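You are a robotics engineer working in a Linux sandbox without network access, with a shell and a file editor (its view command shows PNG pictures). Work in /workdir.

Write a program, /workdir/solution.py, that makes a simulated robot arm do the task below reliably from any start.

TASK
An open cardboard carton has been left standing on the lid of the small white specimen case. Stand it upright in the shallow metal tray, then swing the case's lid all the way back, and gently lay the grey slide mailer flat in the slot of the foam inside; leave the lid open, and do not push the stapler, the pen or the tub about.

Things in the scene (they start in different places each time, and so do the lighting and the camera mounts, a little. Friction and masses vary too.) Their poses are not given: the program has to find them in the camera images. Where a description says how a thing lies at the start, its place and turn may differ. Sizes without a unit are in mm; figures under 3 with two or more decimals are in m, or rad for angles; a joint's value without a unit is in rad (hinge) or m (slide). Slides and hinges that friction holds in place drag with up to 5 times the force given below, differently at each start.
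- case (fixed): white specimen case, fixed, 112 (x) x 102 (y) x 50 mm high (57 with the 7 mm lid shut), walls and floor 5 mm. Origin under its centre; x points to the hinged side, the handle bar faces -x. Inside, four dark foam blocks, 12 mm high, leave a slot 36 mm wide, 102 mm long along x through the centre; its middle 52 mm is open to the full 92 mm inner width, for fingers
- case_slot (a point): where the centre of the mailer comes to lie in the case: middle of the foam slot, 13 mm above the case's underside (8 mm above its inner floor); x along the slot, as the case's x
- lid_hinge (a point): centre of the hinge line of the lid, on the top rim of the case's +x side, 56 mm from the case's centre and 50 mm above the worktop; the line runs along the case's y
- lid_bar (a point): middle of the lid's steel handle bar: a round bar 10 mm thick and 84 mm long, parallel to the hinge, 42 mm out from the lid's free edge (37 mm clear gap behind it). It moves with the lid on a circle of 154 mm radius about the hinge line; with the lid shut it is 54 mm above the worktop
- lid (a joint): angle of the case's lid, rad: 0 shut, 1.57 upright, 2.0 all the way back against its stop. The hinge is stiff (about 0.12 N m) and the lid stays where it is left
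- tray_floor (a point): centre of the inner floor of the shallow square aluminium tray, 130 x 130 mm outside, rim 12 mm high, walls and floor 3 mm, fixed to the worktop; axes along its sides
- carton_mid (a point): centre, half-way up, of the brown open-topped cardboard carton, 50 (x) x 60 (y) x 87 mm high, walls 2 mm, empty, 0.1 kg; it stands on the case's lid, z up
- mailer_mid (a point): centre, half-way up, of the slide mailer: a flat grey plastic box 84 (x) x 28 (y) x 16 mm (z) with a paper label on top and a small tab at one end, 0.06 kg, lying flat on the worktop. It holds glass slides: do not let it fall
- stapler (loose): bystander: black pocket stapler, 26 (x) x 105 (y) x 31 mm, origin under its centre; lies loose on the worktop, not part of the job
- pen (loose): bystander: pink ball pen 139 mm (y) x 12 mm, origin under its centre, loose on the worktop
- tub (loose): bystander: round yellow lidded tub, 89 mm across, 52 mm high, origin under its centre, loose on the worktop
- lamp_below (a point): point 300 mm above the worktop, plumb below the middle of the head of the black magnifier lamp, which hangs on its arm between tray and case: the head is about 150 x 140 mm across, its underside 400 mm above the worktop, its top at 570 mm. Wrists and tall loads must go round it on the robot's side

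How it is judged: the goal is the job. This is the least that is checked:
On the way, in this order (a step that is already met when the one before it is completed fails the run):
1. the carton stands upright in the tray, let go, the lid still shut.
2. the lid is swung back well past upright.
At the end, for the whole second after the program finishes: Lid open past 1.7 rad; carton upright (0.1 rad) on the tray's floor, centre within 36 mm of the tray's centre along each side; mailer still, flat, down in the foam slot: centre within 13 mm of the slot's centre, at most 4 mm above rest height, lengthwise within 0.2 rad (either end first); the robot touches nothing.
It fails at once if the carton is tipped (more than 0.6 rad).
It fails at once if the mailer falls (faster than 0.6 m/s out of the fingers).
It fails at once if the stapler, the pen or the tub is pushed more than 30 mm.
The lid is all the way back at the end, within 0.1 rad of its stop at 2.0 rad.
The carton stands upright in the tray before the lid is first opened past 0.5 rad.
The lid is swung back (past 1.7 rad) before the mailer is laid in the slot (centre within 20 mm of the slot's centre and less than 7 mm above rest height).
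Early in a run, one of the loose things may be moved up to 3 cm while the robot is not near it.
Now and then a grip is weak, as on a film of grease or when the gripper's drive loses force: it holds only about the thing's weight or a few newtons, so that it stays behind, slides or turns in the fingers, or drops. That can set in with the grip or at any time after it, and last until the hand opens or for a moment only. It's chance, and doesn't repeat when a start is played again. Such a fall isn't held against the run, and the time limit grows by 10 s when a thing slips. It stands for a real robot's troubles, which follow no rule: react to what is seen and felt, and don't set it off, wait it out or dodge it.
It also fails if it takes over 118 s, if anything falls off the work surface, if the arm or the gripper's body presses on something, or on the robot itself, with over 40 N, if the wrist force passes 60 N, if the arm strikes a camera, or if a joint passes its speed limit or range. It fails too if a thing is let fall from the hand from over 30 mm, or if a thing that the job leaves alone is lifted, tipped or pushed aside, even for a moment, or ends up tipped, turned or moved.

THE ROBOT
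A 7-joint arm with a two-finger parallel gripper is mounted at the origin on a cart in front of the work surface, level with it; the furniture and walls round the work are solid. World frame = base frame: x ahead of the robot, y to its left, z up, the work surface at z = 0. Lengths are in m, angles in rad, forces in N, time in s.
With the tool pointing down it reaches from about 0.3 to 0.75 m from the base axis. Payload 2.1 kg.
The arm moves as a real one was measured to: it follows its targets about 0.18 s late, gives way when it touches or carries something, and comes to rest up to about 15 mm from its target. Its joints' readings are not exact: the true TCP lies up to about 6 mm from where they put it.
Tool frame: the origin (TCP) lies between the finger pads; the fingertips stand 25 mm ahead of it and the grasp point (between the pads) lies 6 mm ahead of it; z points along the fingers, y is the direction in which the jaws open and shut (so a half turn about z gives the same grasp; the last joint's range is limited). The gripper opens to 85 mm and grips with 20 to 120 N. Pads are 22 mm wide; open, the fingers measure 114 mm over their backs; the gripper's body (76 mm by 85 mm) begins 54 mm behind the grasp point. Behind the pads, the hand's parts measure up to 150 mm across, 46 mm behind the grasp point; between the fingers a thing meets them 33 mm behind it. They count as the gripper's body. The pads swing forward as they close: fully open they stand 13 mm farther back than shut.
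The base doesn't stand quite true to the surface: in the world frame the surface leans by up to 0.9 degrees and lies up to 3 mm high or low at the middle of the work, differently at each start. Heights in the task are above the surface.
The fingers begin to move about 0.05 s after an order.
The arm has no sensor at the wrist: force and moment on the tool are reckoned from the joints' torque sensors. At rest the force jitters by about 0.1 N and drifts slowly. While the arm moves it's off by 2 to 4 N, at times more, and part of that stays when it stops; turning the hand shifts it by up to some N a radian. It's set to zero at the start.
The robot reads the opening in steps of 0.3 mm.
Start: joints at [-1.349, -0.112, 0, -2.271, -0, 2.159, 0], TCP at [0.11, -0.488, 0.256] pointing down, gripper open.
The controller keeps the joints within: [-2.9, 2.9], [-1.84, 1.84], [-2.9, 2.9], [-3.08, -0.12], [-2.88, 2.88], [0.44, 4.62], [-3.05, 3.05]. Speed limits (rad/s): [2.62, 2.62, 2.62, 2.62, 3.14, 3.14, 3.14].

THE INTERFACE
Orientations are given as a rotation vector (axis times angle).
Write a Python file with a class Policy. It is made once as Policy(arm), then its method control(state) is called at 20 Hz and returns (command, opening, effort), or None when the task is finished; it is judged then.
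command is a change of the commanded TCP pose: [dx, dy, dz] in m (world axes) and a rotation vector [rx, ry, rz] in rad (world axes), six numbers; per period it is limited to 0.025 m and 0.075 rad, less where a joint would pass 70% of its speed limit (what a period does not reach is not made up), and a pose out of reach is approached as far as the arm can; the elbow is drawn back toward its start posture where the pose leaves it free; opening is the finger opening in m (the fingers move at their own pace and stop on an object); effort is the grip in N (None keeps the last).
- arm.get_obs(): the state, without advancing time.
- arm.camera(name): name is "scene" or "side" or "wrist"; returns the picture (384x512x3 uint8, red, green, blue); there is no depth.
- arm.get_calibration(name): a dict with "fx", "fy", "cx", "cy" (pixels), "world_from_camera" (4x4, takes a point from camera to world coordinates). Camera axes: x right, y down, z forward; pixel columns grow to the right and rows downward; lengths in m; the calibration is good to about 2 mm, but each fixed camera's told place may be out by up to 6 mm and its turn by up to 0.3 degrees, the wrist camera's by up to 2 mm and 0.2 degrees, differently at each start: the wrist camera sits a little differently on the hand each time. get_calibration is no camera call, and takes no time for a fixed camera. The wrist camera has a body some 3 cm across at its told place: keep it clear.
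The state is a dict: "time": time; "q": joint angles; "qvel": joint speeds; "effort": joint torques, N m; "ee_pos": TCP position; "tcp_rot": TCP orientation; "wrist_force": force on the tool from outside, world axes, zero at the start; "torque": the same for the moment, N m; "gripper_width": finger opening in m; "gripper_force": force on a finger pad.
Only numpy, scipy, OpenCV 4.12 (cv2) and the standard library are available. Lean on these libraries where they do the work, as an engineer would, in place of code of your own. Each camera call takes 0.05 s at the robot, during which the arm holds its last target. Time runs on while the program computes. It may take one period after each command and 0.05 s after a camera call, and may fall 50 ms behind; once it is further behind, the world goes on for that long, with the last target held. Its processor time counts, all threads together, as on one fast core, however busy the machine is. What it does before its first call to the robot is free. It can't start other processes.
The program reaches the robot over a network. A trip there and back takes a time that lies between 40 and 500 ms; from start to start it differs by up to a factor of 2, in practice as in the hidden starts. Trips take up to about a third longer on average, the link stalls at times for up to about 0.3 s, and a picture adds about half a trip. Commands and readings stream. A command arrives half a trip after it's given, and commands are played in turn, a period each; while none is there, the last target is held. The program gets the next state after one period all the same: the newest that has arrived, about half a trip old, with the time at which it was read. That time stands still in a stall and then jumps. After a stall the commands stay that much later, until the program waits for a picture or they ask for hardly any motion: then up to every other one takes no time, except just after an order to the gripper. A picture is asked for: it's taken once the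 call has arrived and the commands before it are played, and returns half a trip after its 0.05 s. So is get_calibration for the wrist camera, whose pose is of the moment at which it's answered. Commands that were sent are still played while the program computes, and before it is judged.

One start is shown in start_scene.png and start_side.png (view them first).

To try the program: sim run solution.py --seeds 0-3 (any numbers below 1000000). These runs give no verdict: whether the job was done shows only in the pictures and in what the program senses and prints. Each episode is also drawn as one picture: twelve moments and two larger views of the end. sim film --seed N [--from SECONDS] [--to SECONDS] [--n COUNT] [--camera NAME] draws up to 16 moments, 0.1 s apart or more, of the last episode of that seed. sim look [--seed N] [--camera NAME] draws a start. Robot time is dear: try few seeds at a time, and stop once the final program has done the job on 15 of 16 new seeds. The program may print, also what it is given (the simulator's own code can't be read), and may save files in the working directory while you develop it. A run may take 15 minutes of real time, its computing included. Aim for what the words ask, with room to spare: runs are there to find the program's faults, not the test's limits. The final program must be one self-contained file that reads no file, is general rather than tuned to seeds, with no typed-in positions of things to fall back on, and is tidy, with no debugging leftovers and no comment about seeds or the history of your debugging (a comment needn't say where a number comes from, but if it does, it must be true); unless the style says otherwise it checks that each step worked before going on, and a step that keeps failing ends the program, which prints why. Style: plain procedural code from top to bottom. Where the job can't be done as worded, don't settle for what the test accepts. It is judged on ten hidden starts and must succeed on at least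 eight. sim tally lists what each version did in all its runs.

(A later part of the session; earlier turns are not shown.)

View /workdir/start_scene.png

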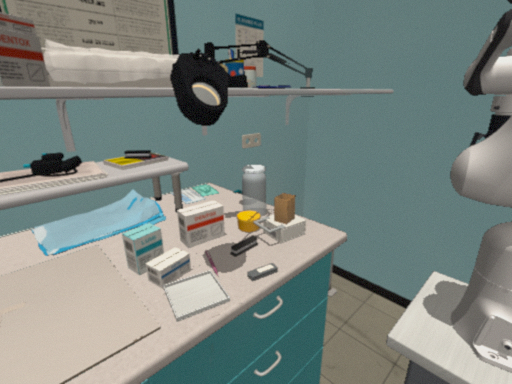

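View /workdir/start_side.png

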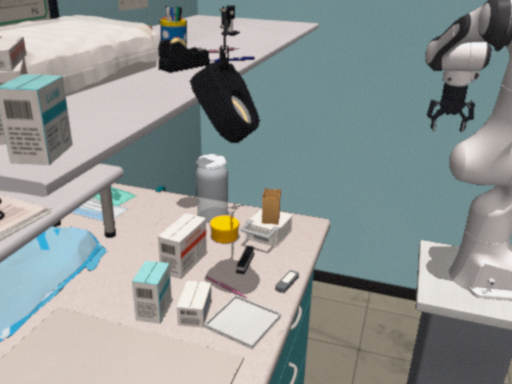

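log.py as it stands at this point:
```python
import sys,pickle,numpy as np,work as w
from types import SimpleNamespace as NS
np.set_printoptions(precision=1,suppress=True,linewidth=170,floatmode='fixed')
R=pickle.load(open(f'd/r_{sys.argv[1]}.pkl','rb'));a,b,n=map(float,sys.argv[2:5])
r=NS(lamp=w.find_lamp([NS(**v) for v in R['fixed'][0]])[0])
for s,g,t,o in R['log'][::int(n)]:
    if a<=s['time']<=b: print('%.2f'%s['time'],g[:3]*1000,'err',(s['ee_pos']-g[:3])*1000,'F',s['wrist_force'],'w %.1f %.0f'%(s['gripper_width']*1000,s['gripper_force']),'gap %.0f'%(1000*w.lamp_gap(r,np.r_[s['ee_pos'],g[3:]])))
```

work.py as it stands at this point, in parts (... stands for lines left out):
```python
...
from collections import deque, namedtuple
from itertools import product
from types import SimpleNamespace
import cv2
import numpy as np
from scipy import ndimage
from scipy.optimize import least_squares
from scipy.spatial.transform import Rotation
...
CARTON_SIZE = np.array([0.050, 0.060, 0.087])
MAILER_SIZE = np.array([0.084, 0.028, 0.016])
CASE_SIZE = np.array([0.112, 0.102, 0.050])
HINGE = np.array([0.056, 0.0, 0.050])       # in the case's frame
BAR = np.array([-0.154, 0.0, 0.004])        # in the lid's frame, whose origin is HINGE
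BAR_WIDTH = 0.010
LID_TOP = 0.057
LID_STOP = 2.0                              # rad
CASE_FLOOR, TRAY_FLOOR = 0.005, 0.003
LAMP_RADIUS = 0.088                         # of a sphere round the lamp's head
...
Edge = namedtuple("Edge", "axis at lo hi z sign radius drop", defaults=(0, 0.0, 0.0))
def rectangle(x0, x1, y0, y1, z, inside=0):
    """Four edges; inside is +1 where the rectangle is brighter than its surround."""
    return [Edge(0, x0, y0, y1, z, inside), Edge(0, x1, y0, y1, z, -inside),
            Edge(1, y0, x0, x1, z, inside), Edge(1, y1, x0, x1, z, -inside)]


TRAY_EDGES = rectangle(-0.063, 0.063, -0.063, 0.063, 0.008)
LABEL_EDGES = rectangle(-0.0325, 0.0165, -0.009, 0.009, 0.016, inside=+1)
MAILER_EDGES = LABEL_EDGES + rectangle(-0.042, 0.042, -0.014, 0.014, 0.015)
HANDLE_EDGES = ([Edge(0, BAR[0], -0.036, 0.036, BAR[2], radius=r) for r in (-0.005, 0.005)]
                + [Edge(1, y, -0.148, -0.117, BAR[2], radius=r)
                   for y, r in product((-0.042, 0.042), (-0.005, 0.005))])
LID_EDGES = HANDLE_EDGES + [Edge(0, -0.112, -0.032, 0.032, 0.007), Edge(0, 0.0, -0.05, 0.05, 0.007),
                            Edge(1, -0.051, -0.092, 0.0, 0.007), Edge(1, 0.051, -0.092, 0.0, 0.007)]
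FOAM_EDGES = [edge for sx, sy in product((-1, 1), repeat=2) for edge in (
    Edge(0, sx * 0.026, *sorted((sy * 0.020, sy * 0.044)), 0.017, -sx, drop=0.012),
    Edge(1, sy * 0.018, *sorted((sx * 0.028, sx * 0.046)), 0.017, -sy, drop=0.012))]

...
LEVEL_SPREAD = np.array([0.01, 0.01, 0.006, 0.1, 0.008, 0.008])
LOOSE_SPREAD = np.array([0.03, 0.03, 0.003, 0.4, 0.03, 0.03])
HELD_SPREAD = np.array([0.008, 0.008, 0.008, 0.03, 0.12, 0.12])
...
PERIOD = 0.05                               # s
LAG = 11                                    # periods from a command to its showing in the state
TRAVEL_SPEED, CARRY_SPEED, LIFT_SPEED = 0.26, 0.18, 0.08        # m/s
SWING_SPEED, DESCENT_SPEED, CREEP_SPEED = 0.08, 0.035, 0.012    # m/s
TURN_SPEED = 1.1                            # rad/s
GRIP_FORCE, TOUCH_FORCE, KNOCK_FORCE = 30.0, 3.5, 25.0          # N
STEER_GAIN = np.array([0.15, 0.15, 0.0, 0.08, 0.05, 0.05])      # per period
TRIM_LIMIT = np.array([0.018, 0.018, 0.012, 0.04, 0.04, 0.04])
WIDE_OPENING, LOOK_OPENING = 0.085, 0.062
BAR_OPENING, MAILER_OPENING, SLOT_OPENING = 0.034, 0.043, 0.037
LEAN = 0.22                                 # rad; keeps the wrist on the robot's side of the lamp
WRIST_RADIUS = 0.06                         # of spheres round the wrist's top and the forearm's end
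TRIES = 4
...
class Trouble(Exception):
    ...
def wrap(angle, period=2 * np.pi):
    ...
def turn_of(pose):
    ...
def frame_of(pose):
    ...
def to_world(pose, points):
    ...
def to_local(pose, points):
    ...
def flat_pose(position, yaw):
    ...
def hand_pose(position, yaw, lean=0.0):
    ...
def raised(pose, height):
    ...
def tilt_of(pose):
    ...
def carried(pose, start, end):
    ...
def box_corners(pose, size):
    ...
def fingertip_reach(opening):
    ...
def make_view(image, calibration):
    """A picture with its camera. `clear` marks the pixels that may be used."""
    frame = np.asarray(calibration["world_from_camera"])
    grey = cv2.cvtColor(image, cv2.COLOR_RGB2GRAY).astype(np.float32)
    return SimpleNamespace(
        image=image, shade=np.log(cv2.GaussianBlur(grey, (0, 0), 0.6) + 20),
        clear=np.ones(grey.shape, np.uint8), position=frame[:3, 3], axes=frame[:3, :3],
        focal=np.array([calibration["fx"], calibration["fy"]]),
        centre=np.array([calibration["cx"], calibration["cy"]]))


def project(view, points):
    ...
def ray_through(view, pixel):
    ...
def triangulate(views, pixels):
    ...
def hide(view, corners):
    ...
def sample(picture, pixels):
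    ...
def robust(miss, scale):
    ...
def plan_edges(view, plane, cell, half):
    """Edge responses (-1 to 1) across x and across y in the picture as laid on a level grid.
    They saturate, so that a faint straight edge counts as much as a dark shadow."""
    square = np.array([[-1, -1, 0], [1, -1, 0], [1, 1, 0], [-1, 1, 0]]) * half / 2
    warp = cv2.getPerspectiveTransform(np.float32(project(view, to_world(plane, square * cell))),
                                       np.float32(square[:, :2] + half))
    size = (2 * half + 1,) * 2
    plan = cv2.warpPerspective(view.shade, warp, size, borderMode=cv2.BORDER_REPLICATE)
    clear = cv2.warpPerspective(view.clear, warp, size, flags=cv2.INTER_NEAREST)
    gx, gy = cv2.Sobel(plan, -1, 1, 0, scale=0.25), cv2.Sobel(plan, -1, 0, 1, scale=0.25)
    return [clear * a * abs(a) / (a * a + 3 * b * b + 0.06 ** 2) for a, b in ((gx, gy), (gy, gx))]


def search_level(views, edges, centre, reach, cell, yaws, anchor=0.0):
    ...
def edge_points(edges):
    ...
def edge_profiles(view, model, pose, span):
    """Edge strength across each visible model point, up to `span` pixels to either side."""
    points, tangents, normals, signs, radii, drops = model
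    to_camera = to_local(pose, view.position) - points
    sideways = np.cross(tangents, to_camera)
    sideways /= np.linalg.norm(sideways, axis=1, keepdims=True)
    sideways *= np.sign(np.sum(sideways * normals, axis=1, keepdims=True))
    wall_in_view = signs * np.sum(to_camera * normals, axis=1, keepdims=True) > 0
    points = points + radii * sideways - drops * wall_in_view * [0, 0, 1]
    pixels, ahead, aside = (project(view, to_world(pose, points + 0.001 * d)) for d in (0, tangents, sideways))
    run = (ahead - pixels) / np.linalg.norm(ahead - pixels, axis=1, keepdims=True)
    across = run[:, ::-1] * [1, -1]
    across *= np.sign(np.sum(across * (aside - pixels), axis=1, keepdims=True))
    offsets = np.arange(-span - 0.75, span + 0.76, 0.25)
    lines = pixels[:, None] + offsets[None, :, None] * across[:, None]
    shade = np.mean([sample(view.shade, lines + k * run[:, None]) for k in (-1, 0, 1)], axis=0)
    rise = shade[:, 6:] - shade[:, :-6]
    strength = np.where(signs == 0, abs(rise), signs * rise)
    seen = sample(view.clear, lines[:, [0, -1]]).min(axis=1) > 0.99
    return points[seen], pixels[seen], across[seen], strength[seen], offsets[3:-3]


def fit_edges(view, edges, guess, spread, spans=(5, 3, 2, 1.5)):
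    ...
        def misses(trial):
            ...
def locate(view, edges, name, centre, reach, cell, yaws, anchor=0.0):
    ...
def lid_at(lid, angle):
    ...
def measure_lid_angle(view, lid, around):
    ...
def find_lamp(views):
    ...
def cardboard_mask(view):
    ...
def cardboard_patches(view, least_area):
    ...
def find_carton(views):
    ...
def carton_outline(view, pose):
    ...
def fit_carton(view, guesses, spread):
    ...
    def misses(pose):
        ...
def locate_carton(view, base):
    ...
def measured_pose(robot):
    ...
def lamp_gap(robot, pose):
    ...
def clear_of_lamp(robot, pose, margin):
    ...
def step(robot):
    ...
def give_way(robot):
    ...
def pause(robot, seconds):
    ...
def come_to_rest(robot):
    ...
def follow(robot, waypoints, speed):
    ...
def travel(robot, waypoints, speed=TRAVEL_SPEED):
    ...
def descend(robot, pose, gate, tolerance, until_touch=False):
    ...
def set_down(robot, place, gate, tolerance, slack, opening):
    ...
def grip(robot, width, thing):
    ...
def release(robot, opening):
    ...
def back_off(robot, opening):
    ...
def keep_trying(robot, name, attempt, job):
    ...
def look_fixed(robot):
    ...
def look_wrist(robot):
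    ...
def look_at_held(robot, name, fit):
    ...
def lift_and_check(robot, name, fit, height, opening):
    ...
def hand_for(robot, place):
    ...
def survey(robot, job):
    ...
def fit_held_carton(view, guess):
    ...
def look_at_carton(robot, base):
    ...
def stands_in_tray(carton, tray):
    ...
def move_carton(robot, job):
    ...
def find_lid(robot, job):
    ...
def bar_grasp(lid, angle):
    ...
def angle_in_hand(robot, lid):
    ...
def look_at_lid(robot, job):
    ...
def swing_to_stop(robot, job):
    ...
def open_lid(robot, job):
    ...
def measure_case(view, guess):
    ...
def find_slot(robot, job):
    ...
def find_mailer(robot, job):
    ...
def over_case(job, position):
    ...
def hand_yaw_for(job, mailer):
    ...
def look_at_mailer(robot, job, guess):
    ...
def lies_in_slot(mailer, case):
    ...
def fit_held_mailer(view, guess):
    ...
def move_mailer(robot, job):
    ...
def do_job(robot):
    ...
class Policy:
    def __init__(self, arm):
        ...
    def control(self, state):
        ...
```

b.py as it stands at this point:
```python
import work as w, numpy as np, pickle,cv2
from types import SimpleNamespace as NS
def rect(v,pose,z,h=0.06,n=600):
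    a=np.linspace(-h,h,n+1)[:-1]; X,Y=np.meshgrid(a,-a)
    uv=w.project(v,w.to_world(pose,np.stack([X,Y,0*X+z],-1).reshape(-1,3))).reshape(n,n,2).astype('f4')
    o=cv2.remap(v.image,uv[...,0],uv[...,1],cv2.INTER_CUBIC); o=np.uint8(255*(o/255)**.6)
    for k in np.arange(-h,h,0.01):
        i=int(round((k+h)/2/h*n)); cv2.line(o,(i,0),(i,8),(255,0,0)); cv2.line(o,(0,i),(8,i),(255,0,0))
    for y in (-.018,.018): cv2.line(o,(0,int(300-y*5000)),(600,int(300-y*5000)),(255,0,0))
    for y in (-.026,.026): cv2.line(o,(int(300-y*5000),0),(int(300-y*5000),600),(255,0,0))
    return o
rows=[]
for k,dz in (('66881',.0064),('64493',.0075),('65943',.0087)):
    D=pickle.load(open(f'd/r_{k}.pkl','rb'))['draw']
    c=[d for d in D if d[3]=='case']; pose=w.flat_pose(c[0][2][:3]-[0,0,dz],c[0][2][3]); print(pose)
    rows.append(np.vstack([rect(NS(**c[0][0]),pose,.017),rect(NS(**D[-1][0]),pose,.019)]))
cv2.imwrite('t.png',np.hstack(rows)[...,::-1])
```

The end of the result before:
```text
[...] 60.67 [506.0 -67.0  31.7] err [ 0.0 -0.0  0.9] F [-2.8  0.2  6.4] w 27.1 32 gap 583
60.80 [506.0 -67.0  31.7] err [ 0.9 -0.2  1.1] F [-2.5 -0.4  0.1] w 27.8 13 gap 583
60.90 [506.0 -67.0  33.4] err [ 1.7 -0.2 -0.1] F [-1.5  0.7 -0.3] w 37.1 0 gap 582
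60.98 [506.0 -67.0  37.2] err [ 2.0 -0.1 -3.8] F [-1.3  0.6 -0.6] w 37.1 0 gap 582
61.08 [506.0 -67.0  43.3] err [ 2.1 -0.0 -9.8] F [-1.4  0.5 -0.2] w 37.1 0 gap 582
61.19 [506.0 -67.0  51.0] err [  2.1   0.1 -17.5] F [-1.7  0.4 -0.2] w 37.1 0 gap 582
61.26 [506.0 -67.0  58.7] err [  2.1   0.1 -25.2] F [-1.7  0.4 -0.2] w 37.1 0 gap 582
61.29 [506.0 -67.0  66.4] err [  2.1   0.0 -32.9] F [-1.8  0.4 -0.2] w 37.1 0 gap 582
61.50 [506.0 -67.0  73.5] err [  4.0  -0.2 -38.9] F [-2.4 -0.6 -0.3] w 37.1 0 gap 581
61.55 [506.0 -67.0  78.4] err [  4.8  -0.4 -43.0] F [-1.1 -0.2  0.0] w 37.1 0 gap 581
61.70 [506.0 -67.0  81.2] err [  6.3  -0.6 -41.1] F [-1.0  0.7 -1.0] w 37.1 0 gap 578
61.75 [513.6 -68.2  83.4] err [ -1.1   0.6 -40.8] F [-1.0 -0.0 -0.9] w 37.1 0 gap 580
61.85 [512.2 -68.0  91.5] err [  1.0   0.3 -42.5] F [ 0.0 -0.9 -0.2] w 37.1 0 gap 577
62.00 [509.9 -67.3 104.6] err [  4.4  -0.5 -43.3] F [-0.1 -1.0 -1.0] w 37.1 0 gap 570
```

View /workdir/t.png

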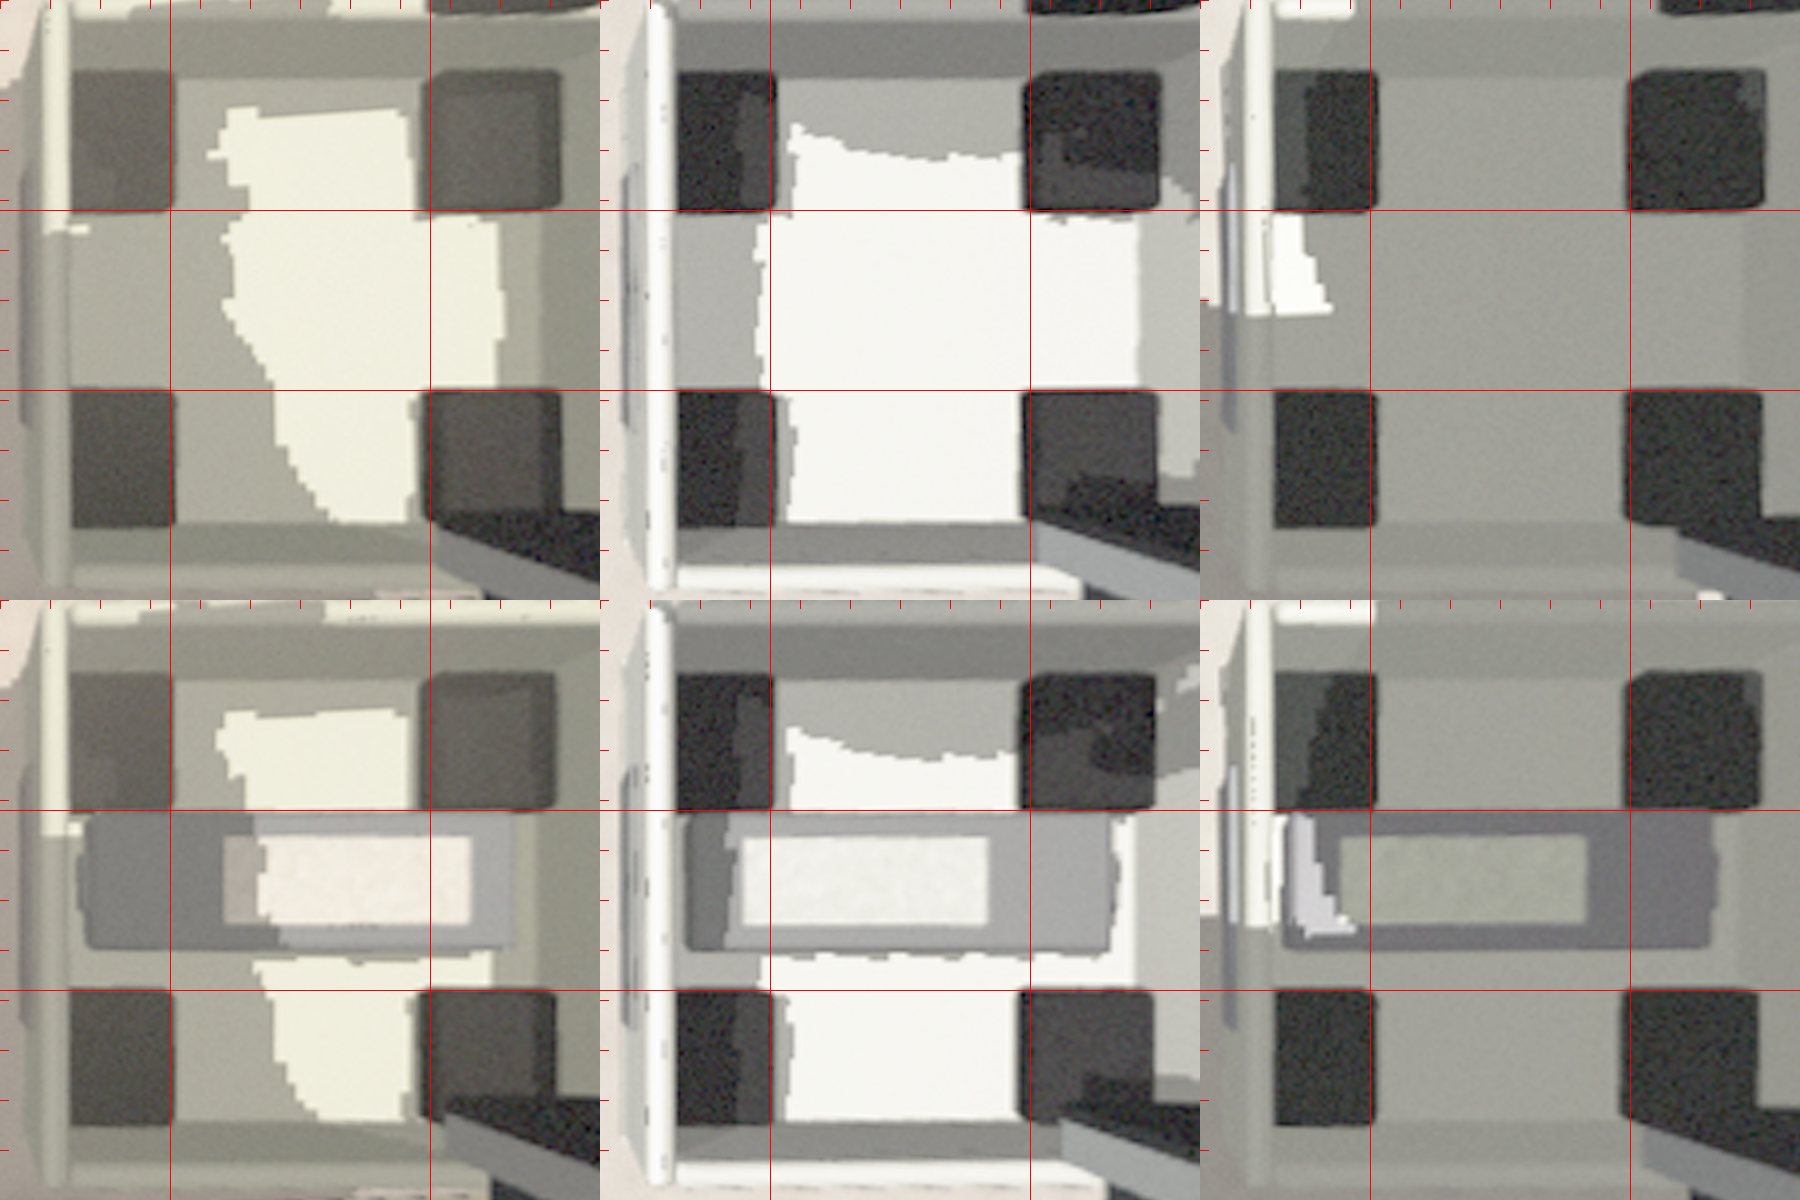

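```bash
cd /workdir; cat > log.py <<'E'
import sys,pickle,numpy as np,work as w
from scipy.spatial.transform import Rotation
np.set_printoptions(precision=1,suppress=True,linewidth=200,floatmode='fixed')
R=pickle.load(open(f'd/r_{sys.argv[1]}.pkl','rb'));a,b,n=map(float,sys.argv[2:5])
for s,g,t,o in R['log'][::int(n)]:
    if a<=s['time']<=b: print('%.2f'%s['time'],g[:3]*1000,'err',np.r_[s['ee_pos']-g[:3],w.wrap(Rotation.from_rotvec(s['tcp_rot']).as_euler('ZYX')-g[3:])]*1000,'trim',t*1000,'F',s['wrist_force'],'w %.1f %.0f'%(s['gripper_width']*1000,s['gripper_force']),np.int32(s['qvel'][[1,3,5]]*1000))
E
python3 log.py 66881 54.3 60.4 3; echo;  python3 log.py 65943 59.4 67.5 3; echo; python3 log.py 64493 51.3 58 4
```

```text
54.37 [506.0 -67.2 103.8] err [  5.5  -1.5  -4.7 -14.1 -16.9 -16.9] trim [0.0 0.0 0.0 0.0 0.0 0.0] F [-0.6 -0.2 -0.7] w 27.1 31 [-23 -32  10]
55.19 [506.0 -67.1 102.1] err [  4.9  -1.6  -3.0 -13.2 -18.8 -15.4] trim [0.0 0.0 0.0 0.0 0.0 0.0] F [ 0.1  0.9 -1.3] w 27.1 31 [0 0 0]
55.34 [506.0 -67.1 100.2] err [  4.9  -1.6  -1.0 -12.4 -21.4 -14.3] trim [0.0 0.0 0.0 0.0 0.0 0.0] F [ 0.1  0.7 -1.2] w 27.1 31 [0 0 0]
55.48 [506.0 -67.0  99.2] err [  4.8  -1.7  -0.1 -12.1 -22.7 -13.8] trim [0.0 0.0 0.0 0.0 0.0 0.0] F [ 0.2  1.0 -1.3] w 27.1 31 [ 0 -3  3]
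55.94 [506.0 -67.0  97.4] err [  3.4  -0.9   0.2 -13.1 -19.0 -14.5] trim [-0.5  0.1  0.0  1.0  0.9  0.7] F [-0.4  1.4 -0.8] w 27.1 31 [ 0 -8  7]
56.10 [506.0 -67.0  92.2] err [  3.2  -1.0   5.3 -13.2 -18.6 -14.6] trim [-1.5  0.5  0.0  3.7  3.5  2.7] F [-0.1  1.2 -0.4] w 27.1 31 [ 0 -1  0]
56.25 [506.0 -67.0  86.9] err [  3.2  -1.0  10.5 -13.2 -18.3 -14.5] trim [-2.2  0.7  0.0  5.8  5.6  4.4] F [-0.0  1.3 -0.2] w 27.1 31 [0 0 0]
56.40 [506.0 -67.0  81.7] err [  2.8  -0.7  15.1 -12.1 -17.2 -13.0] trim [-2.5  0.7  0.0  7.3  7.3  5.7] F [-0.0  0.2 -0.5] w 27.1 31 [  0 -44  60]
56.54 [506.0 -67.0  76.4] err [  1.2  -0.2  18.1 -10.1 -14.6 -10.2] trim [-2.4  0.6  0.0  8.3  8.6  6.6] F [ 0.7 -0.5 -0.8] w 27.1 31 [  2 -71  92]
56.69 [506.0 -67.0  71.2] err [ -0.7   0.3  19.7  -8.0 -11.9  -7.7] trim [-2.0  0.5  0.0  9.2  9.7  7.2] F [-0.9 -0.1  0.1] w 27.1 31 [ 38 -49 102]
56.82 [506.0 -67.0  65.9] err [ -1.6   0.5  20.9  -6.5 -10.1  -6.3] trim [-1.5  0.4  0.0 10.0 10.6  7.8] F [-0.2  0.4 -0.3] w 27.1 31 [ 67 -26 101]
56.99 [506.0 -67.0  60.7] err [-2.0  0.5 19.8 -4.9 -8.2 -5.1] trim [-1.1  0.3  0.0 10.6 11.4  8.3] F [-1.2  0.8 -0.3] w 27.1 31 [85 -1 91]
57.13 [506.0 -67.0  55.4] err [-1.9  0.4 19.9 -3.9 -7.0 -4.5] trim [-0.9  0.3  0.0 11.0 12.1  8.7] F [-0.2  0.5 -0.6] w 27.1 31 [85  0 91]
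57.29 [506.0 -67.0  53.6] err [-1.8  0.3 16.0 -2.9 -5.8 -3.9] trim [-0.6  0.2  0.0 11.3 12.6  9.1] F [0.8 0.2 0.1] w 27.1 31 [85  0 87]
57.45 [506.0 -67.0  51.8] err [-1.8  0.4 12.2 -2.1 -4.8 -3.4] trim [-0.2  0.2  0.0 11.6 13.0  9.4] F [-1.2 -0.2  0.8] w 27.1 31 [84  0 86]
57.55 [506.0 -67.0  50.0] err [-1.9  0.4 10.7 -1.7 -4.3 -3.2] trim [ 0.2  0.1  0.0 11.7 13.4  9.7] F [-0.3  2.0  1.3] w 27.1 31 [74  0 74]
57.75 [506.0 -67.0  48.2] err [-2.2  0.4  7.7 -1.2 -3.5 -3.1] trim [ 0.6  0.0  0.0 11.9 13.8 10.0] F [0.2 0.8 0.1] w 27.1 31 [36  0 38]
57.88 [506.0 -67.0  46.4] err [-2.1  0.3  8.0 -0.9 -3.0 -2.6] trim [ 1.0 -0.0  0.0 12.0 14.1 10.3] F [-0.0  1.3  0.6] w 27.1 31 [22  0 27]
58.02 [506.0 -67.0  44.6] err [-2.0  0.3  8.5 -0.7 -2.6 -1.9] trim [ 1.3 -0.1  0.0 12.0 14.3 10.5] F [-1.4  0.8  0.8] w 27.1 31 [23  0 25]
58.20 [506.0 -67.0  42.8] err [-2.0  0.3  8.5 -0.4 -2.2 -1.4] trim [ 1.6 -0.1  0.0 12.1 14.5 10.6] F [-1.2  0.7  0.5] w 27.1 31 [27  0 30]
58.35 [506.0 -67.0  41.0] err [-2.1  0.3  8.5 -0.3 -1.8 -1.1] trim [ 2.0 -0.2  0.0 12.1 14.7 10.7] F [-0.7  1.4 -0.3] w 27.1 31 [31  0 30]
58.48 [506.0 -67.0  39.2] err [-2.1  0.3  8.6 -0.2 -1.5 -0.9] trim [ 2.4 -0.3  0.0 12.1 14.8 10.7] F [-1.0  0.5 -0.4] w 27.1 31 [29  0 32]
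58.58 [506.0 -67.0  37.4] err [-2.2  0.3  9.3 -0.2 -1.4 -0.8] trim [ 2.9 -0.3  0.0 12.1 15.0 10.8] F [-0.6  0.2 -0.2] w 27.1 31 [28  0 29]
58.78 [506.0 -67.0  35.6] err [-2.3  0.4  8.6 -0.2 -1.0 -0.6] trim [ 3.3 -0.4  0.0 12.2 15.0 10.9] F [ 0.6  0.2 -0.8] w 27.1 31 [28  0 29]
58.94 [506.0 -67.0  33.8] err [-2.5  0.4  8.5 -0.2 -0.7 -0.4] trim [ 3.7 -0.5  0.0 12.2 15.1 10.9] F [-0.1  0.2 -0.8] w 27.1 31 [28  1 28]
59.10 [506.0 -67.0  32.0] err [-2.6  0.4  8.4 -0.3 -0.4 -0.3] trim [ 4.2 -0.6  0.0 12.2 15.1 10.9] F [-0.8 -0.2 -0.9] w 27.1 31 [28  0 30]
59.15 [506.0 -67.0  30.2] err [-2.6  0.4  9.6 -0.3 -0.3 -0.2] trim [ 4.7 -0.6  0.0 12.3 15.2 10.9] F [-1.0  0.2 -0.5] w 27.1 31 [29  1 28]
59.39 [506.0 -67.0  28.4] err [-2.9  0.5  8.5 -0.4  0.1 -0.0] trim [ 5.3 -0.7  0.0 12.4 15.1 10.9] F [-0.0  1.0  0.3] w 27.1 31 [28  0 30]
59.55 [506.0 -67.0  26.6] err [-3.0  0.5  8.8 -0.5  0.2 -0.1] trim [ 5.8 -0.8  0.0 12.4 15.1 10.9] F [ 0.4 -0.0 -0.2] w 27.1 31 [20  0 21]
59.70 [506.0 -67.0  24.8] err [-3.1  0.5  9.3 -0.6  0.4  0.2] trim [ 6.4 -0.9  0.0 12.5 15.1 10.9] F [ 0.1  0.4 -0.2] w 27.1 31 [22  0 25]
59.83 [506.0 -67.0  23.0] err [-3.1  0.6  9.8 -0.6  0.6  0.5] trim [ 7.0 -1.1  0.0 12.6 15.0 10.9] F [-1.7  0.6  2.9] w 27.1 31 [ 9  2 11]
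59.98 [506.0 -67.0  21.2] err [-2.6  0.5 11.7 -0.8  0.6  1.3] trim [ 7.4 -1.1  0.0 12.7 14.9 10.7] F [-0.6  0.5  1.1] w 27.1 31 [9 6 4]
60.12 [506.0 -67.0  19.4] err [-2.3  0.4 13.4 -1.0  0.8  1.7] trim [ 7.7 -1.2  0.0 12.9 14.9 10.6] F [-2.0  0.4  2.5] w 27.1 31 [8 8 3]
60.27 [506.0 -67.0  17.6] err [-1.8  0.3 15.1 -1.1  0.9  2.4] trim [ 8.0 -1.2  0.0 13.0 14.8 10.3] F [-2.9  0.3  3.7] w 27.1 31 [ 8 10  2]

59.50 [627.0 -88.7 108.4] err [ -6.9  -1.5   0.5 -16.5 -21.0   5.6] trim [0.0 0.0 0.0 0.0 0.0 0.0] F [ 0.1 -0.9 -0.6] w 27.1 30 [ 34  43 -13]
60.14 [627.1 -88.6 107.4] err [ -5.9  -0.2   1.3 -14.3 -21.0   8.1] trim [0.0 0.0 0.0 0.0 0.0 0.0] F [ 0.1 -1.0 -0.8] w 27.1 30 [-1  0  0]
60.29 [627.1 -88.6 105.4] err [ -6.0  -0.2   3.3 -14.1 -22.7  14.1] trim [0.0 0.0 0.0 0.0 0.0 0.0] F [ 0.1 -0.9 -1.0] w 27.1 30 [0 0 0]
60.45 [627.2 -88.6 103.8] err [ -6.0  -0.3   5.0 -14.0 -24.1  19.0] trim [0.0 0.0 0.0 0.0 0.0 0.0] F [ 0.1 -1.0 -1.0] w 27.1 30 [ 0  0 -1]
60.88 [627.2 -88.6 103.8] err [ -6.5   0.6   1.6 -13.7 -20.0   7.6] trim [0.0 0.0 0.0 0.0 0.0 0.0] F [-0.2 -0.9 -0.5] w 27.1 30 [ 37  32 -19]
61.03 [627.2 -88.6 102.0] err [ -6.2   0.4   2.1 -14.1 -19.2   5.8] trim [ 0.9 -0.1  0.0  1.1  1.0 -0.3] F [-0.1 -0.7 -0.9] w 27.1 30 [15 13 -3]
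61.18 [627.2 -88.6  96.8] err [ -5.9   0.4   7.2 -14.1 -18.8   5.6] trim [ 2.9 -0.2  0.0  4.0  3.5 -1.0] F [-0.2 -1.1 -0.7] w 27.1 30 [ 1  4 -4]
61.33 [627.2 -88.6  91.5] err [ -5.7   0.6  12.6 -14.1 -17.8   5.8] trim [ 4.0 -0.3  0.0  6.2  5.6 -1.7] F [ 0.1 -1.4 -0.9] w 27.1 30 [ 0  1 -1]
61.35 [627.2 -88.6  86.3] err [ -5.7   0.7  17.9 -14.1 -17.7   5.8] trim [ 4.6 -0.5  0.0  8.0  7.3 -2.3] F [ 0.1 -1.2 -0.8] w 27.1 30 [ 0  3 -1]
61.63 [627.2 -88.6  81.0] err [ -5.0   1.0  20.7 -14.3 -14.8   3.8] trim [ 5.2 -0.7  0.0  9.6  8.6 -2.7] F [ 1.3 -0.5 -0.8] w 27.1 30 [61 37  0]
61.77 [627.2 -88.6  75.8] err [ -4.6   1.0  22.6 -14.4 -13.5   0.3] trim [ 6.1 -0.9  0.0 11.6  9.9 -2.6] F [-0.1 -0.8 -1.5] w 27.1 30 [57 35  0]
61.93 [627.2 -88.6  70.5] err [ -4.2   1.0  23.9 -12.8 -11.8  -3.8] trim [ 7.0 -1.1  0.0 13.4 11.1 -2.2] F [ 0.4 -0.1 -0.3] w 27.1 30 [66 35  0]
62.02 [627.2 -88.6  65.3] err [ -4.3   1.0  26.4 -11.7 -10.5  -7.0] trim [ 7.7 -1.2  0.0 14.8 12.1 -1.3] F [-0.1 -0.8 -1.5] w 27.1 30 [72 34  1]
62.23 [627.2 -88.6  63.5] err [ -4.5   0.9  21.4  -9.4  -7.8 -14.1] trim [ 8.5 -1.4  0.0 15.9 12.8  0.2] F [-0.3 -0.7 -0.8] w 27.1 30 [76 29 26]
62.35 [627.2 -88.6  63.5] err [ -4.0   0.7  17.2  -7.9  -6.6 -15.3] trim [ 9.2 -1.5  0.0 16.8 13.4  2.0] F [-0.1 -1.2 -0.7] w 27.1 30 [79 27 45]
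62.53 [627.2 -88.6  63.5] err [ -2.9   0.5  10.7  -5.6  -5.0 -15.3] trim [ 9.6 -1.6  0.0 17.5 13.9  3.6] F [-1.1 -0.7 -1.3] w 27.1 30 [79 25 55]
62.67 [627.2 -88.6  63.5] err [ -2.1   0.4   5.8  -4.1  -3.9 -14.8] trim [ 9.8 -1.6  0.0 17.9 14.2  5.0] F [-0.2 -1.2 -1.0] w 27.1 30 [75 20 60]
62.83 [627.2 -88.6  60.6] err [ -1.2   0.2   4.6  -2.9  -2.8 -14.0] trim [ 9.9 -1.6  0.0 18.2 14.5  6.4] F [-0.3 -0.9 -2.0] w 27.1 30 [40 22 24]
62.96 [627.2 -88.6  58.8] err [ -0.3   0.1   5.7  -2.3  -2.0 -12.6] trim [ 9.8 -1.6  0.0 18.4 14.6  7.6] F [-0.4 -0.1 -1.3] w 27.1 30 [ 8 16  5]
63.12 [627.2 -88.6  57.0] err [  0.7   0.0   8.1  -1.6  -0.9 -10.3] trim [ 9.6 -1.6  0.0 18.6 14.7  8.6] F [-1.2 -0.4 -0.5] w 27.1 30 [0 8 3]
63.28 [627.2 -88.6  55.2] err [ 1.3  0.0 10.1 -1.2  0.0 -8.5] trim [ 9.2 -1.6  0.0 18.8 14.7  9.4] F [-0.9 -0.8 -0.2] w 27.1 30 [ 6  0 18]
63.39 [627.2 -88.6  53.4] err [ 1.5  0.0 11.2 -1.0  0.6 -7.3] trim [ 8.9 -1.6  0.0 18.9 14.6 10.0] F [-0.1 -0.4 -0.7] w 27.1 30 [21  0 29]
63.51 [627.2 -88.6  51.6] err [ 1.7  0.0 11.4 -0.9  1.0 -6.4] trim [ 8.6 -1.6  0.0 19.0 14.4 10.6] F [-1.1 -0.2 -1.2] w 27.1 30 [28  0 35]
63.72 [627.2 -88.6  49.8] err [ 1.9  0.1 10.1 -0.8  1.8 -5.1] trim [ 8.2 -1.7  0.0 19.1 14.3 11.1] F [-0.7 -0.6 -1.5] w 27.1 30 [26  1 30]
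63.83 [627.2 -88.6  48.0] err [ 2.1  0.1 10.5 -0.8  2.2 -4.3] trim [ 7.8 -1.7  0.0 19.2 14.0 11.5] F [-0.1 -0.8 -1.4] w 27.1 30 [22  0 28]
63.98 [627.2 -88.6  46.2] err [ 2.2  0.1 10.6 -0.9  2.6 -3.5] trim [ 7.4 -1.7  0.0 19.3 13.7 11.9] F [-1.0 -1.0 -2.5] w 27.1 30 [22 -1 25]
64.12 [627.2 -88.6  44.4] err [ 2.3  0.1 10.8 -1.0  3.0 -2.8] trim [ 7.0 -1.7  0.0 19.5 13.4 12.1] F [ 0.6 -0.8 -2.1] w 27.1 30 [21  0 26]
64.33 [627.2 -88.6  42.6] err [ 2.4  0.1 10.3 -1.1  3.4 -2.0] trim [ 6.5 -1.7  0.0 19.6 13.1 12.3] F [ 0.5 -1.1 -1.3] w 27.1 30 [22  0 26]
64.43 [627.2 -88.6  40.8] err [ 2.4  0.1 10.8 -1.2  3.6 -1.6] trim [ 6.1 -1.7  0.0 19.8 12.7 12.4] F [ 0.5 -1.4 -0.8] w 27.1 30 [24  0 23]
64.62 [627.2 -88.6  39.0] err [ 2.4  0.1 10.4 -1.3  3.9 -1.1] trim [ 5.7 -1.7  0.0 20.0 12.3 12.5] F [ 0.3 -1.7 -1.0] w 27.1 30 [22  0 25]
64.78 [627.2 -88.6  37.2] err [ 2.4  0.1 10.3 -1.5  4.2 -0.7] trim [ 5.2 -1.7  0.0 20.2 11.9 12.6] F [-0.5 -1.7 -0.6] w 27.1 30 [20  0 24]
64.89 [627.2 -88.6  35.4] err [ 2.4  0.1 10.8 -1.5  4.3 -0.4] trim [ 4.8 -1.7  0.0 20.4 11.4 12.6] F [-0.4 -1.2 -0.5] w 27.1 30 [21  1 22]
65.08 [627.2 -88.6  33.6] err [ 2.3  0.1 10.3 -1.7  4.5 -0.1] trim [ 4.4 -1.8  0.0 20.6 11.0 12.6] F [-1.2 -0.9 -0.7] w 27.1 30 [23  1 23]
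65.23 [627.2 -88.6  31.8] err [ 2.3  0.1 10.3 -1.7  4.6  0.1] trim [ 4.0 -1.8  0.0 20.8 10.5 12.6] F [-0.1 -1.9 -1.0] w 27.1 30 [22  1 22]
65.32 [627.2 -88.6  30.0] err [ 2.2  0.1 11.1 -1.8  4.6  0.2] trim [ 3.6 -1.8  0.0 21.1 10.1 12.6] F [-0.3 -1.3 -1.4] w 27.1 30 [21  0 23]
65.52 [627.2 -88.6  28.2] err [ 2.1  0.1 10.6 -1.8  4.7  0.4] trim [ 3.3 -1.8  0.0 21.3  9.6 12.5] F [-0.2 -1.2 -1.4] w 27.1 30 [21  0 22]
65.68 [627.2 -88.6  26.4] err [ 2.0  0.1 10.4 -1.9  4.7  0.5] trim [ 2.9 -1.8  0.0 21.6  9.1 12.5] F [ 1.3 -0.7 -0.7] w 27.1 30 [21  1 21]
65.83 [627.2 -88.6  24.6] err [ 1.9  0.2 10.7 -1.8  4.8  0.8] trim [ 2.6 -1.9  0.0 21.8  8.6 12.4] F [ 0.2 -0.7  1.2] w 27.1 30 [3 1 3]
65.97 [627.2 -88.6  22.8] err [ 2.0  0.1 12.6 -1.9  4.7  1.2] trim [ 2.2 -1.9  0.0 22.1  8.2 12.3] F [ 1.0 -0.3  1.2] w 27.1 30 [0 0 1]
66.12 [627.2 -88.6  21.0] err [ 2.0  0.2 14.3 -1.9  4.7  1.3] trim [ 1.8 -1.9  0.0 22.3  7.7 12.1] F [ 0.5 -0.5  1.3] w 27.1 30 [1 0 2]
66.28 [627.2 -88.6  19.2] err [ 2.0  0.2 15.9 -1.9  4.8  1.3] trim [ 1.5 -1.9  0.0 22.6  7.2 12.0] F [-0.5 -0.5  2.5] w 27.1 30 [1 0 2]
66.43 [627.2 -88.6  34.1] err [ 2.1  0.2  0.9 -1.8  4.7  1.7] trim [ 1.5 -1.9  0.0 22.6  7.2 12.0] F [-0.4  0.1  3.5] w 27.1 30 [ 1 -1  9]
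66.58 [627.2 -88.6  34.1] err [ 2.4  0.1  0.8 -1.9  4.5  2.7] trim [ 1.5 -1.9  0.0 22.6  7.2 12.0] F [-0.6 -0.2  4.9] w 27.1 31 [3 0 8]
66.72 [627.2 -88.6  34.1] err [ 2.6  0.1  0.7 -1.9  4.4  3.5] trim [ 1.5 -1.9  0.0 22.6  7.2 12.0] F [-2.2  0.0  5.9] w 27.1 31 [2 0 7]
66.88 [627.2 -88.6  34.1] err [ 2.8  0.0  0.9 -1.9  4.2  4.7] trim [ 1.5 -1.9  0.0 22.6  7.2 12.0] F [-0.9 -0.8 -0.9] w 28.5 0 [-1  2 12]
67.03 [627.2 -88.6  37.4] err [ 2.8 -0.1 -2.4 -2.2  4.4  4.7] trim [ 1.5 -1.9  0.0 22.6  7.2 12.0] F [ 0.3 -0.9 -1.0] w 37.1 0 [-1  0  0]
67.17 [627.2 -88.6  45.6] err [  2.8  -0.1 -10.7  -2.2   4.6   4.7] trim [ 1.5 -1.9  0.0 22.6  7.2 12.0] F [ 0.5 -1.0 -1.3] w 37.1 0 [ 2 -2 -1]
67.31 [627.2 -88.6  57.1] err [  2.8  -0.0 -22.2  -2.2   4.7   4.7] trim [ 1.5 -1.9  0.0 22.6  7.2 12.0] F [ 0.5 -1.1 -0.8] w 37.1 0 [0 0 0]
67.46 [627.2 -88.6  68.7] err [  2.8   0.0 -33.7  -2.2   4.9   4.7] trim [ 1.5 -1.9  0.0 22.6  7.2 12.0] F [ 0.2 -1.4 -1.4] w 37.1 0 [-1  0  0]
67.46 [627.2 -88.6  78.6] err [  2.8   0.0 -43.6  -2.2   4.9   4.7] trim [ 1.5 -1.9  0.0 22.6  7.2 12.0] F [ 0.2 -1.4 -1.4] w 37.1 0 [-1  0  0]

51.32 [492.7 210.3 111.9] err [-9.1 -1.8  4.8  5.3 12.9 -5.0] trim [0.0 0.0 0.0 0.0 0.0 0.0] F [-0.0  0.5 -0.2] w 61.9 0 [ 0 -1  0]
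51.51 [506.7 209.6  94.4] err [-23.2  -1.0  22.3  -4.5  12.9  -4.9] trim [0.0 0.0 0.0 0.0 0.0 0.0] F [ 0.4  0.3 -0.0] w 61.9 0 [ 0  0 -1]
51.71 [527.7 213.8  73.5] err [-44.2  -5.2  43.3 -11.1  12.9  -4.9] trim [0.0 0.0 0.0 0.0 0.0 0.0] F [ 0.2  0.1 -0.1] w 58.6 0 [2 0 0]
51.88 [536.6 217.3  66.4] err [-52.2  -9.2  49.1 -12.5  12.4  -6.1] trim [0.0 0.0 0.0 0.0 0.0 0.0] F [-0.1  1.2  0.1] w 43.0 0 [64 39 22]
52.53 [536.6 217.3  66.4] err [-10.9  -2.7   1.2 -18.5  13.8 -10.1] trim [0.0 0.0 0.0 0.0 0.0 0.0] F [ 0.6 -1.4 -1.1] w 43.0 0 [143 137   0]
52.67 [536.6 217.3  66.4] err [ -8.2  -0.9  -0.2 -17.6  14.2  -8.8] trim [0.0 0.0 0.0 0.0 0.0 0.0] F [-0.3 -1.0 -0.6] w 43.0 0 [ 9 30  0]
52.89 [536.6 217.3  59.4] err [ -6.7  -0.0   8.0 -17.0  14.3  -5.6] trim [ 3.5  0.1  0.0  4.9 -2.7  1.3] F [-0.8 -1.6 -0.4] w 43.0 0 [ 0  4 -1]
53.12 [536.6 217.3  52.4] err [ -6.5  -0.6  14.9 -16.9  11.8  -5.3] trim [ 4.9  0.3  0.0  8.3 -4.5  2.0] F [-0.9 -0.9 -0.6] w 43.0 0 [0 0 1]
53.31 [536.6 217.3  45.4] err [ -6.4  -0.9  21.7 -16.4   9.5  -5.2] trim [ 5.8  0.5  0.0 10.8 -5.7  2.7] F [-0.9 -0.4 -0.7] w 43.0 0 [2 3 1]
53.52 [536.6 217.3  45.4] err [ -5.5  -1.3  18.9 -16.5   6.5  -6.8] trim [ 7.4  0.9  0.0 13.6 -6.5  3.5] F [-0.3 -0.6 -2.0] w 43.0 0 [67 31 27]
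53.68 [536.6 217.3  45.4] err [ -4.5  -1.3  14.1 -16.7   5.4  -7.4] trim [ 8.5  1.2  0.0 16.7 -7.2  4.5] F [-0.3  0.5  1.0] w 43.0 0 [82 26 57]
53.93 [536.6 217.3  45.4] err [ -3.4  -0.9   5.2 -16.1   4.0  -7.4] trim [ 9.0  1.4  0.0 19.6 -7.7  5.5] F [ 0.0 -0.7  0.7] w 43.0 0 [79 29 48]
54.09 [536.6 217.3  41.9] err [ -2.3  -0.5   5.7 -15.0   2.7  -7.3] trim [ 9.5  1.4  0.0 22.3 -8.1  6.5] F [-0.2 -0.9  0.7] w 43.0 0 [32 35  1]
54.29 [536.6 217.3  34.9] err [ -0.2  -0.1  13.1 -11.8   1.1  -4.5] trim [ 9.2  1.4  0.0 24.2 -8.2  7.1] F [-1.0 -0.5  0.4] w 43.0 0 [ 1 16  0]
54.51 [536.6 217.3  27.9] err [ 0.9  0.0 20.7 -7.9 -0.6 -2.2] trim [ 8.8  1.4  0.0 25.4 -8.1  7.3] F [-0.0 -1.0 -0.4] w 43.0 0 [1 6 0]
55.19 [536.6 217.3  26.4] err [ 0.2 -0.6  4.9  0.9 -3.8 -2.4] trim [ 8.7  1.4  0.0 25.6 -8.0  7.3] F [ 1.0 -0.6  1.0] w 43.0 0 [66  9 53]
55.42 [536.6 217.3  26.4] err [ 0.5 -0.5  2.1  1.5 -4.0 -2.5] trim [ 8.7  1.4 -2.1 25.6 -8.0  7.3] F [-0.8  0.4  0.4] w 43.0 0 [0 7 0]
55.58 [536.6 217.3  26.4] err [ 1.1 -0.2  2.5  1.6 -3.9 -1.3] trim [ 8.7  1.4 -2.1 25.6 -8.0  7.3] F [ 0.1 -0.7  0.2] w 43.0 0 [1 5 0]
56.31 [536.6 217.3  26.4] err [ 1.7 -0.6  1.7  3.9 -7.1 -0.2] trim [ 8.7  1.4 -2.1 25.6 -8.0  7.3] F [-0.7 -0.2  0.1] w 27.1 30 [10 31 15]
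56.48 [536.6 217.3  26.9] err [ 1.8 -0.5  0.8  4.2 -7.5 -0.3] trim [ 8.7  1.4 -2.1 25.6 -8.0  7.3] F [-0.9 -0.0  0.3] w 27.1 31 [-3 -1 -1]
56.72 [536.6 217.3  34.9] err [ 1.8 -0.5 -7.2  4.2 -7.6 -0.3] trim [ 8.7  1.4 -2.1 25.6 -8.0  7.3] F [-0.5 -0.0 -0.5] w 27.1 31 [0 1 0]
56.92 [536.6 217.3  48.6] err [  1.9  -0.5 -20.9   4.6  -8.0  -0.2] trim [ 8.7  1.4 -2.1 25.6 -8.0  7.3] F [-0.4 -0.3 -0.4] w 27.1 31 [0 1 0]
57.13 [536.6 217.3  54.4] err [  2.0  -0.5 -26.5   5.5  -8.8   0.2] trim [ 8.7  1.4 -2.1 25.6 -8.0  7.3] F [-0.7 -0.1 -1.4] w 27.1 31 [0 6 0]
57.74 [536.6 217.3  54.4] err [  8.9   1.2  -7.6   7.5 -10.7  15.6] trim [ 8.7  1.4 -2.1 25.6 -8.0  7.3] F [ 0.6  0.2 -0.6] w 27.1 30 [-45   0 -37]
```

```bash
cd /workdir; python3 - <<'E'
s=open('work.py').read()
s=s.replace('''    grey = cv2.cvtColor(image, cv2.COLOR_RGB2GRAY).astype(np.float32)
''','''    grey = cv2.GaussianBlur(np.float32(cv2.cvtColor(image, cv2.COLOR_RGB2GRAY)), (0, 0), 0.6) + 20
''')
s=s.replace('''image=image, shade=np.log(cv2.GaussianBlur(grey, (0, 0), 0.6) + 20),
        clear=np.ones(grey.shape, np.uint8), position''','''image=image, grey=grey, log_grey=np.log(grey), clear=np.ones(grey.shape, np.uint8),
        position''')
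s=s.replace("cv2.warpPerspective(view.shade","cv2.warpPerspective(view.log_grey")
s=s.replace('''    shade = np.mean([sample(view.shade, lines + k * run[:, None]) for k in (-1, 0, 1)], axis=0)
    rise = shade[:, 6:] - shade[:, :-6]
''','''    grey = np.mean([sample(view.grey, lines + k * run[:, None]) for k in (-1, 0, 1)], axis=0)
    rise = (grey[:, 6:] - grey[:, :-6]) / (grey.mean(axis=1, keepdims=True) + 1)
''')
s=s.replace('''    Edge(1, sy * 0.018, *sorted((sx * 0.028, sx * 0.046)), 0.017, -sy, drop=0.012))]
''','''    Edge(1, sy * 0.018, *sorted((sx * 0.028, sx * 0.046)), 0.017, -sy, drop=0.012),
    Edge(1, sy * 0.046, *sorted((sx * 0.028, sx * 0.046)), 0.016, sy))]
''')
open('work.py','w').write(s)
E
cat > rec.py <<'E'
import work as w, numpy as np, pickle,cv2
from scipy.spatial.transform import Rotation
from types import SimpleNamespace as NS
np.set_printoptions(precision=4,suppress=True,linewidth=170)
w.DRAW=lambda *a:None
def mv(d):
    T=np.eye(4);T[:3,:3]=d['axes'];T[:3,3]=d['position']
    v=w.make_view(d['image'],dict(world_from_camera=T,fx=d['focal'][0],fy=d['focal'][1],cx=d['centre'][0],cy=d['centre'][1]))
    if 'clear' in d: v.clear=d['clear'].copy()
    return v
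def load(k): return pickle.load(open(f'd/r_{k}.pkl','rb'))
E
cat > b.py <<'E'
from rec import *
for k in ('64622','66881','64493','65943'):
    print(k);R=load(k)
    for v,E,pose,name,t in R['draw']:
        v=mv(v)
        if name=='case':
            g=w.flat_pose(pose[:3]-[0,0,pose[2]],pose[3]); p,s=w.fit_edges(v,w.FOAM_EDGES,g,w.LEVEL_SPREAD*[1,1,.5,.3,1,1],(12,6,3,2,1.5))
        elif name in('mailer','held') and len(E)==8 and abs(E[0][4]-.016)<1e-6:
            p,s=w.fit_edges(v,w.MAILER_EDGES,w.flat_pose(pose[:3],pose[3]),w.LEVEL_SPREAD if name=='mailer' else w.HELD_SPREAD*[1,1,1,1,1,.1])
            if name=='held': print('      cam',(w.to_world(p,[0,0,.016])-v.position)@v.axes)
        elif name=='lid' and t<35: p,s=w.fit_edges(v,w.LID_EDGES,w.flat_pose(pose[:3],pose[3]),w.LEVEL_SPREAD)
        else: continue
        print('  ',name,'%.1f'%t,pose[:4],p,'%.2f'%s)
E
python3 b.py
```

```text
64622
   lid 26.0 [ 0.5789 -0.1238  0.0507  4.6308] [ 0.579  -0.1238  0.0506  4.631   0.0207  0.0027] 0.86
   case 45.2 [ 0.5843 -0.0659  0.0004 -1.6529] [ 0.5843 -0.0692  0.002  -1.655  -0.0011 -0.0001] 0.78
   mailer 48.5 [0.5233 0.1561 0.0022 4.6905] [0.5234 0.1563 0.0026 4.6913 0.0018 0.0009] 0.99
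      cam [0.0125 0.0316 0.1427]
   held 57.7 [ 0.5891 -0.0669  0.0679 -1.6269] [ 0.5891 -0.0668  0.068  -1.6265 -0.0288  0.0017] 0.84
   case 57.7 [ 0.5843 -0.0644  0.0019 -1.6584] [ 0.5841 -0.0685  0.002  -1.6557  0.0012  0.0012] 0.66
   case 64.6 [ 0.5843 -0.0659  0.0004 -1.6529] [ 0.5837 -0.0683  0.002  -1.6556  0.0008  0.0003] 0.71
   mailer 70.1 [ 0.5861 -0.067   0.0049 -1.6581] [ 0.5861 -0.0648  0.0089 -1.6592 -0.0049 -0.0008] 0.84
66881
   lid 26.0 [ 0.5059 -0.1205  0.0511  4.6875] [ 0.506  -0.1204  0.051   4.6883  0.0113 -0.0037] 0.92
   case 42.7 [ 0.5055 -0.0643  0.0075 -1.5988] [ 0.5056 -0.0655  0.0023 -1.5989 -0.0044 -0.0013] 0.87
   mailer 45.6 [ 0.5589  0.0739 -0.0024  1.6147] [ 0.5593  0.0732 -0.0038  1.612   0.0063  0.0013] 0.89
      cam [0.01   0.0306 0.1419]
   held 51.6 [0.567  0.0762 0.0206 1.6268] [ 0.5668  0.0763  0.0207  1.6257  0.0046 -0.0034] 0.81
      cam [0.01   0.0308 0.1423]
   held 54.4 [ 0.51   -0.0666  0.0724  1.5308] [ 0.5101 -0.0664  0.0727  1.5303  0.0169  0.0004] 0.79
   case 54.4 [ 0.5053 -0.0636  0.0088 -1.5966] [ 0.5054 -0.0652  0.0017 -1.5965 -0.0005 -0.0004] 0.88
   mailer 62.9 [ 0.5092 -0.0649  0.0069  1.5421] [ 0.509  -0.0639  0.0088  1.5388  0.0026  0.0003] 0.76
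64493
   lid 27.9 [ 0.5273 -0.0159  0.0465  4.8395] [ 0.5275 -0.0158  0.0462  4.8398  0.0288  0.0049] 0.97
   case 46.5 [ 0.5204  0.039   0.006  -1.4493] [ 0.5206  0.0373 -0.0002 -1.4517 -0.0103 -0.0008] 0.82
   mailer 50.5 [ 0.5366  0.2173 -0.0017  4.9686] [ 0.5371  0.2172 -0.0028  4.9703 -0.002  -0.0028] 0.98
      cam [0.0106 0.0282 0.1351]
   held 57.8 [ 0.5429  0.2273  0.0297 -1.2761] [ 0.5435  0.2258  0.0275 -1.2901  0.0351  0.0062] 0.56
   mailer 68.3 [ 0.5415  0.2196 -0.0017  4.9706] [ 0.5419  0.2195 -0.0028  4.9706 -0.0027 -0.0021] 0.94
      cam [0.012 0.033 0.145]
   held 75.7 [ 0.5505  0.2233  0.0203 -1.3121] [ 0.5507  0.2229  0.0196 -1.3176 -0.0051 -0.0019] 0.77
      cam [0.012  0.0329 0.1445]
   held 79.0 [ 0.5253  0.0382  0.0716 -1.4681] [ 0.5256  0.038   0.0711 -1.4682 -0.0212 -0.0007] 0.79
   case 79.0 [ 0.52    0.0397  0.0064 -1.4482] [ 0.5205  0.0378 -0.0013 -1.4479  0.      0.0006] 0.87
   mailer 89.9 [0.5232 0.0411 0.0078 4.8328] [ 0.5231  0.0414  0.0083  4.8315 -0.0024 -0.0005] 0.79
65943
   lid 28.7 [ 0.6256 -0.1467  0.0477  4.6928] [ 0.6257 -0.1467  0.0476  4.6937  0.0147  0.0157] 0.81
   case 45.9 [ 0.6284 -0.0891  0.0061 -1.5962] [ 0.6287 -0.0904  0.0016 -1.5972 -0.0127 -0.0006] 0.73
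   mailer 49.7 [ 0.5471  0.17   -0.      4.829 ] [ 0.547   0.1704  0.0008  4.8289 -0.0021 -0.0011] 0.92
      cam [0.0118 0.0324 0.1494]
   held 56.0 [ 0.5566  0.1712  0.0171 -1.4542] [ 0.557   0.1709  0.0166 -1.4552 -0.0195 -0.0011] 0.86
      cam [0.0118 0.0324 0.1493]
   held 59.5 [ 0.623  -0.0903  0.0761 -1.6106] [ 0.6228 -0.0904  0.0761 -1.6105 -0.0272  0.0017] 0.82
   case 59.5 [ 0.628  -0.0875  0.0073 -1.5977] [ 0.6287 -0.0896 -0.0013 -1.5947  0.      0.0029] 0.94
   mailer 69.1 [ 0.6324 -0.0896  0.0017  4.6914] [ 0.6323 -0.0897  0.0019  4.6911  0.0003  0.0007] 0.94
```

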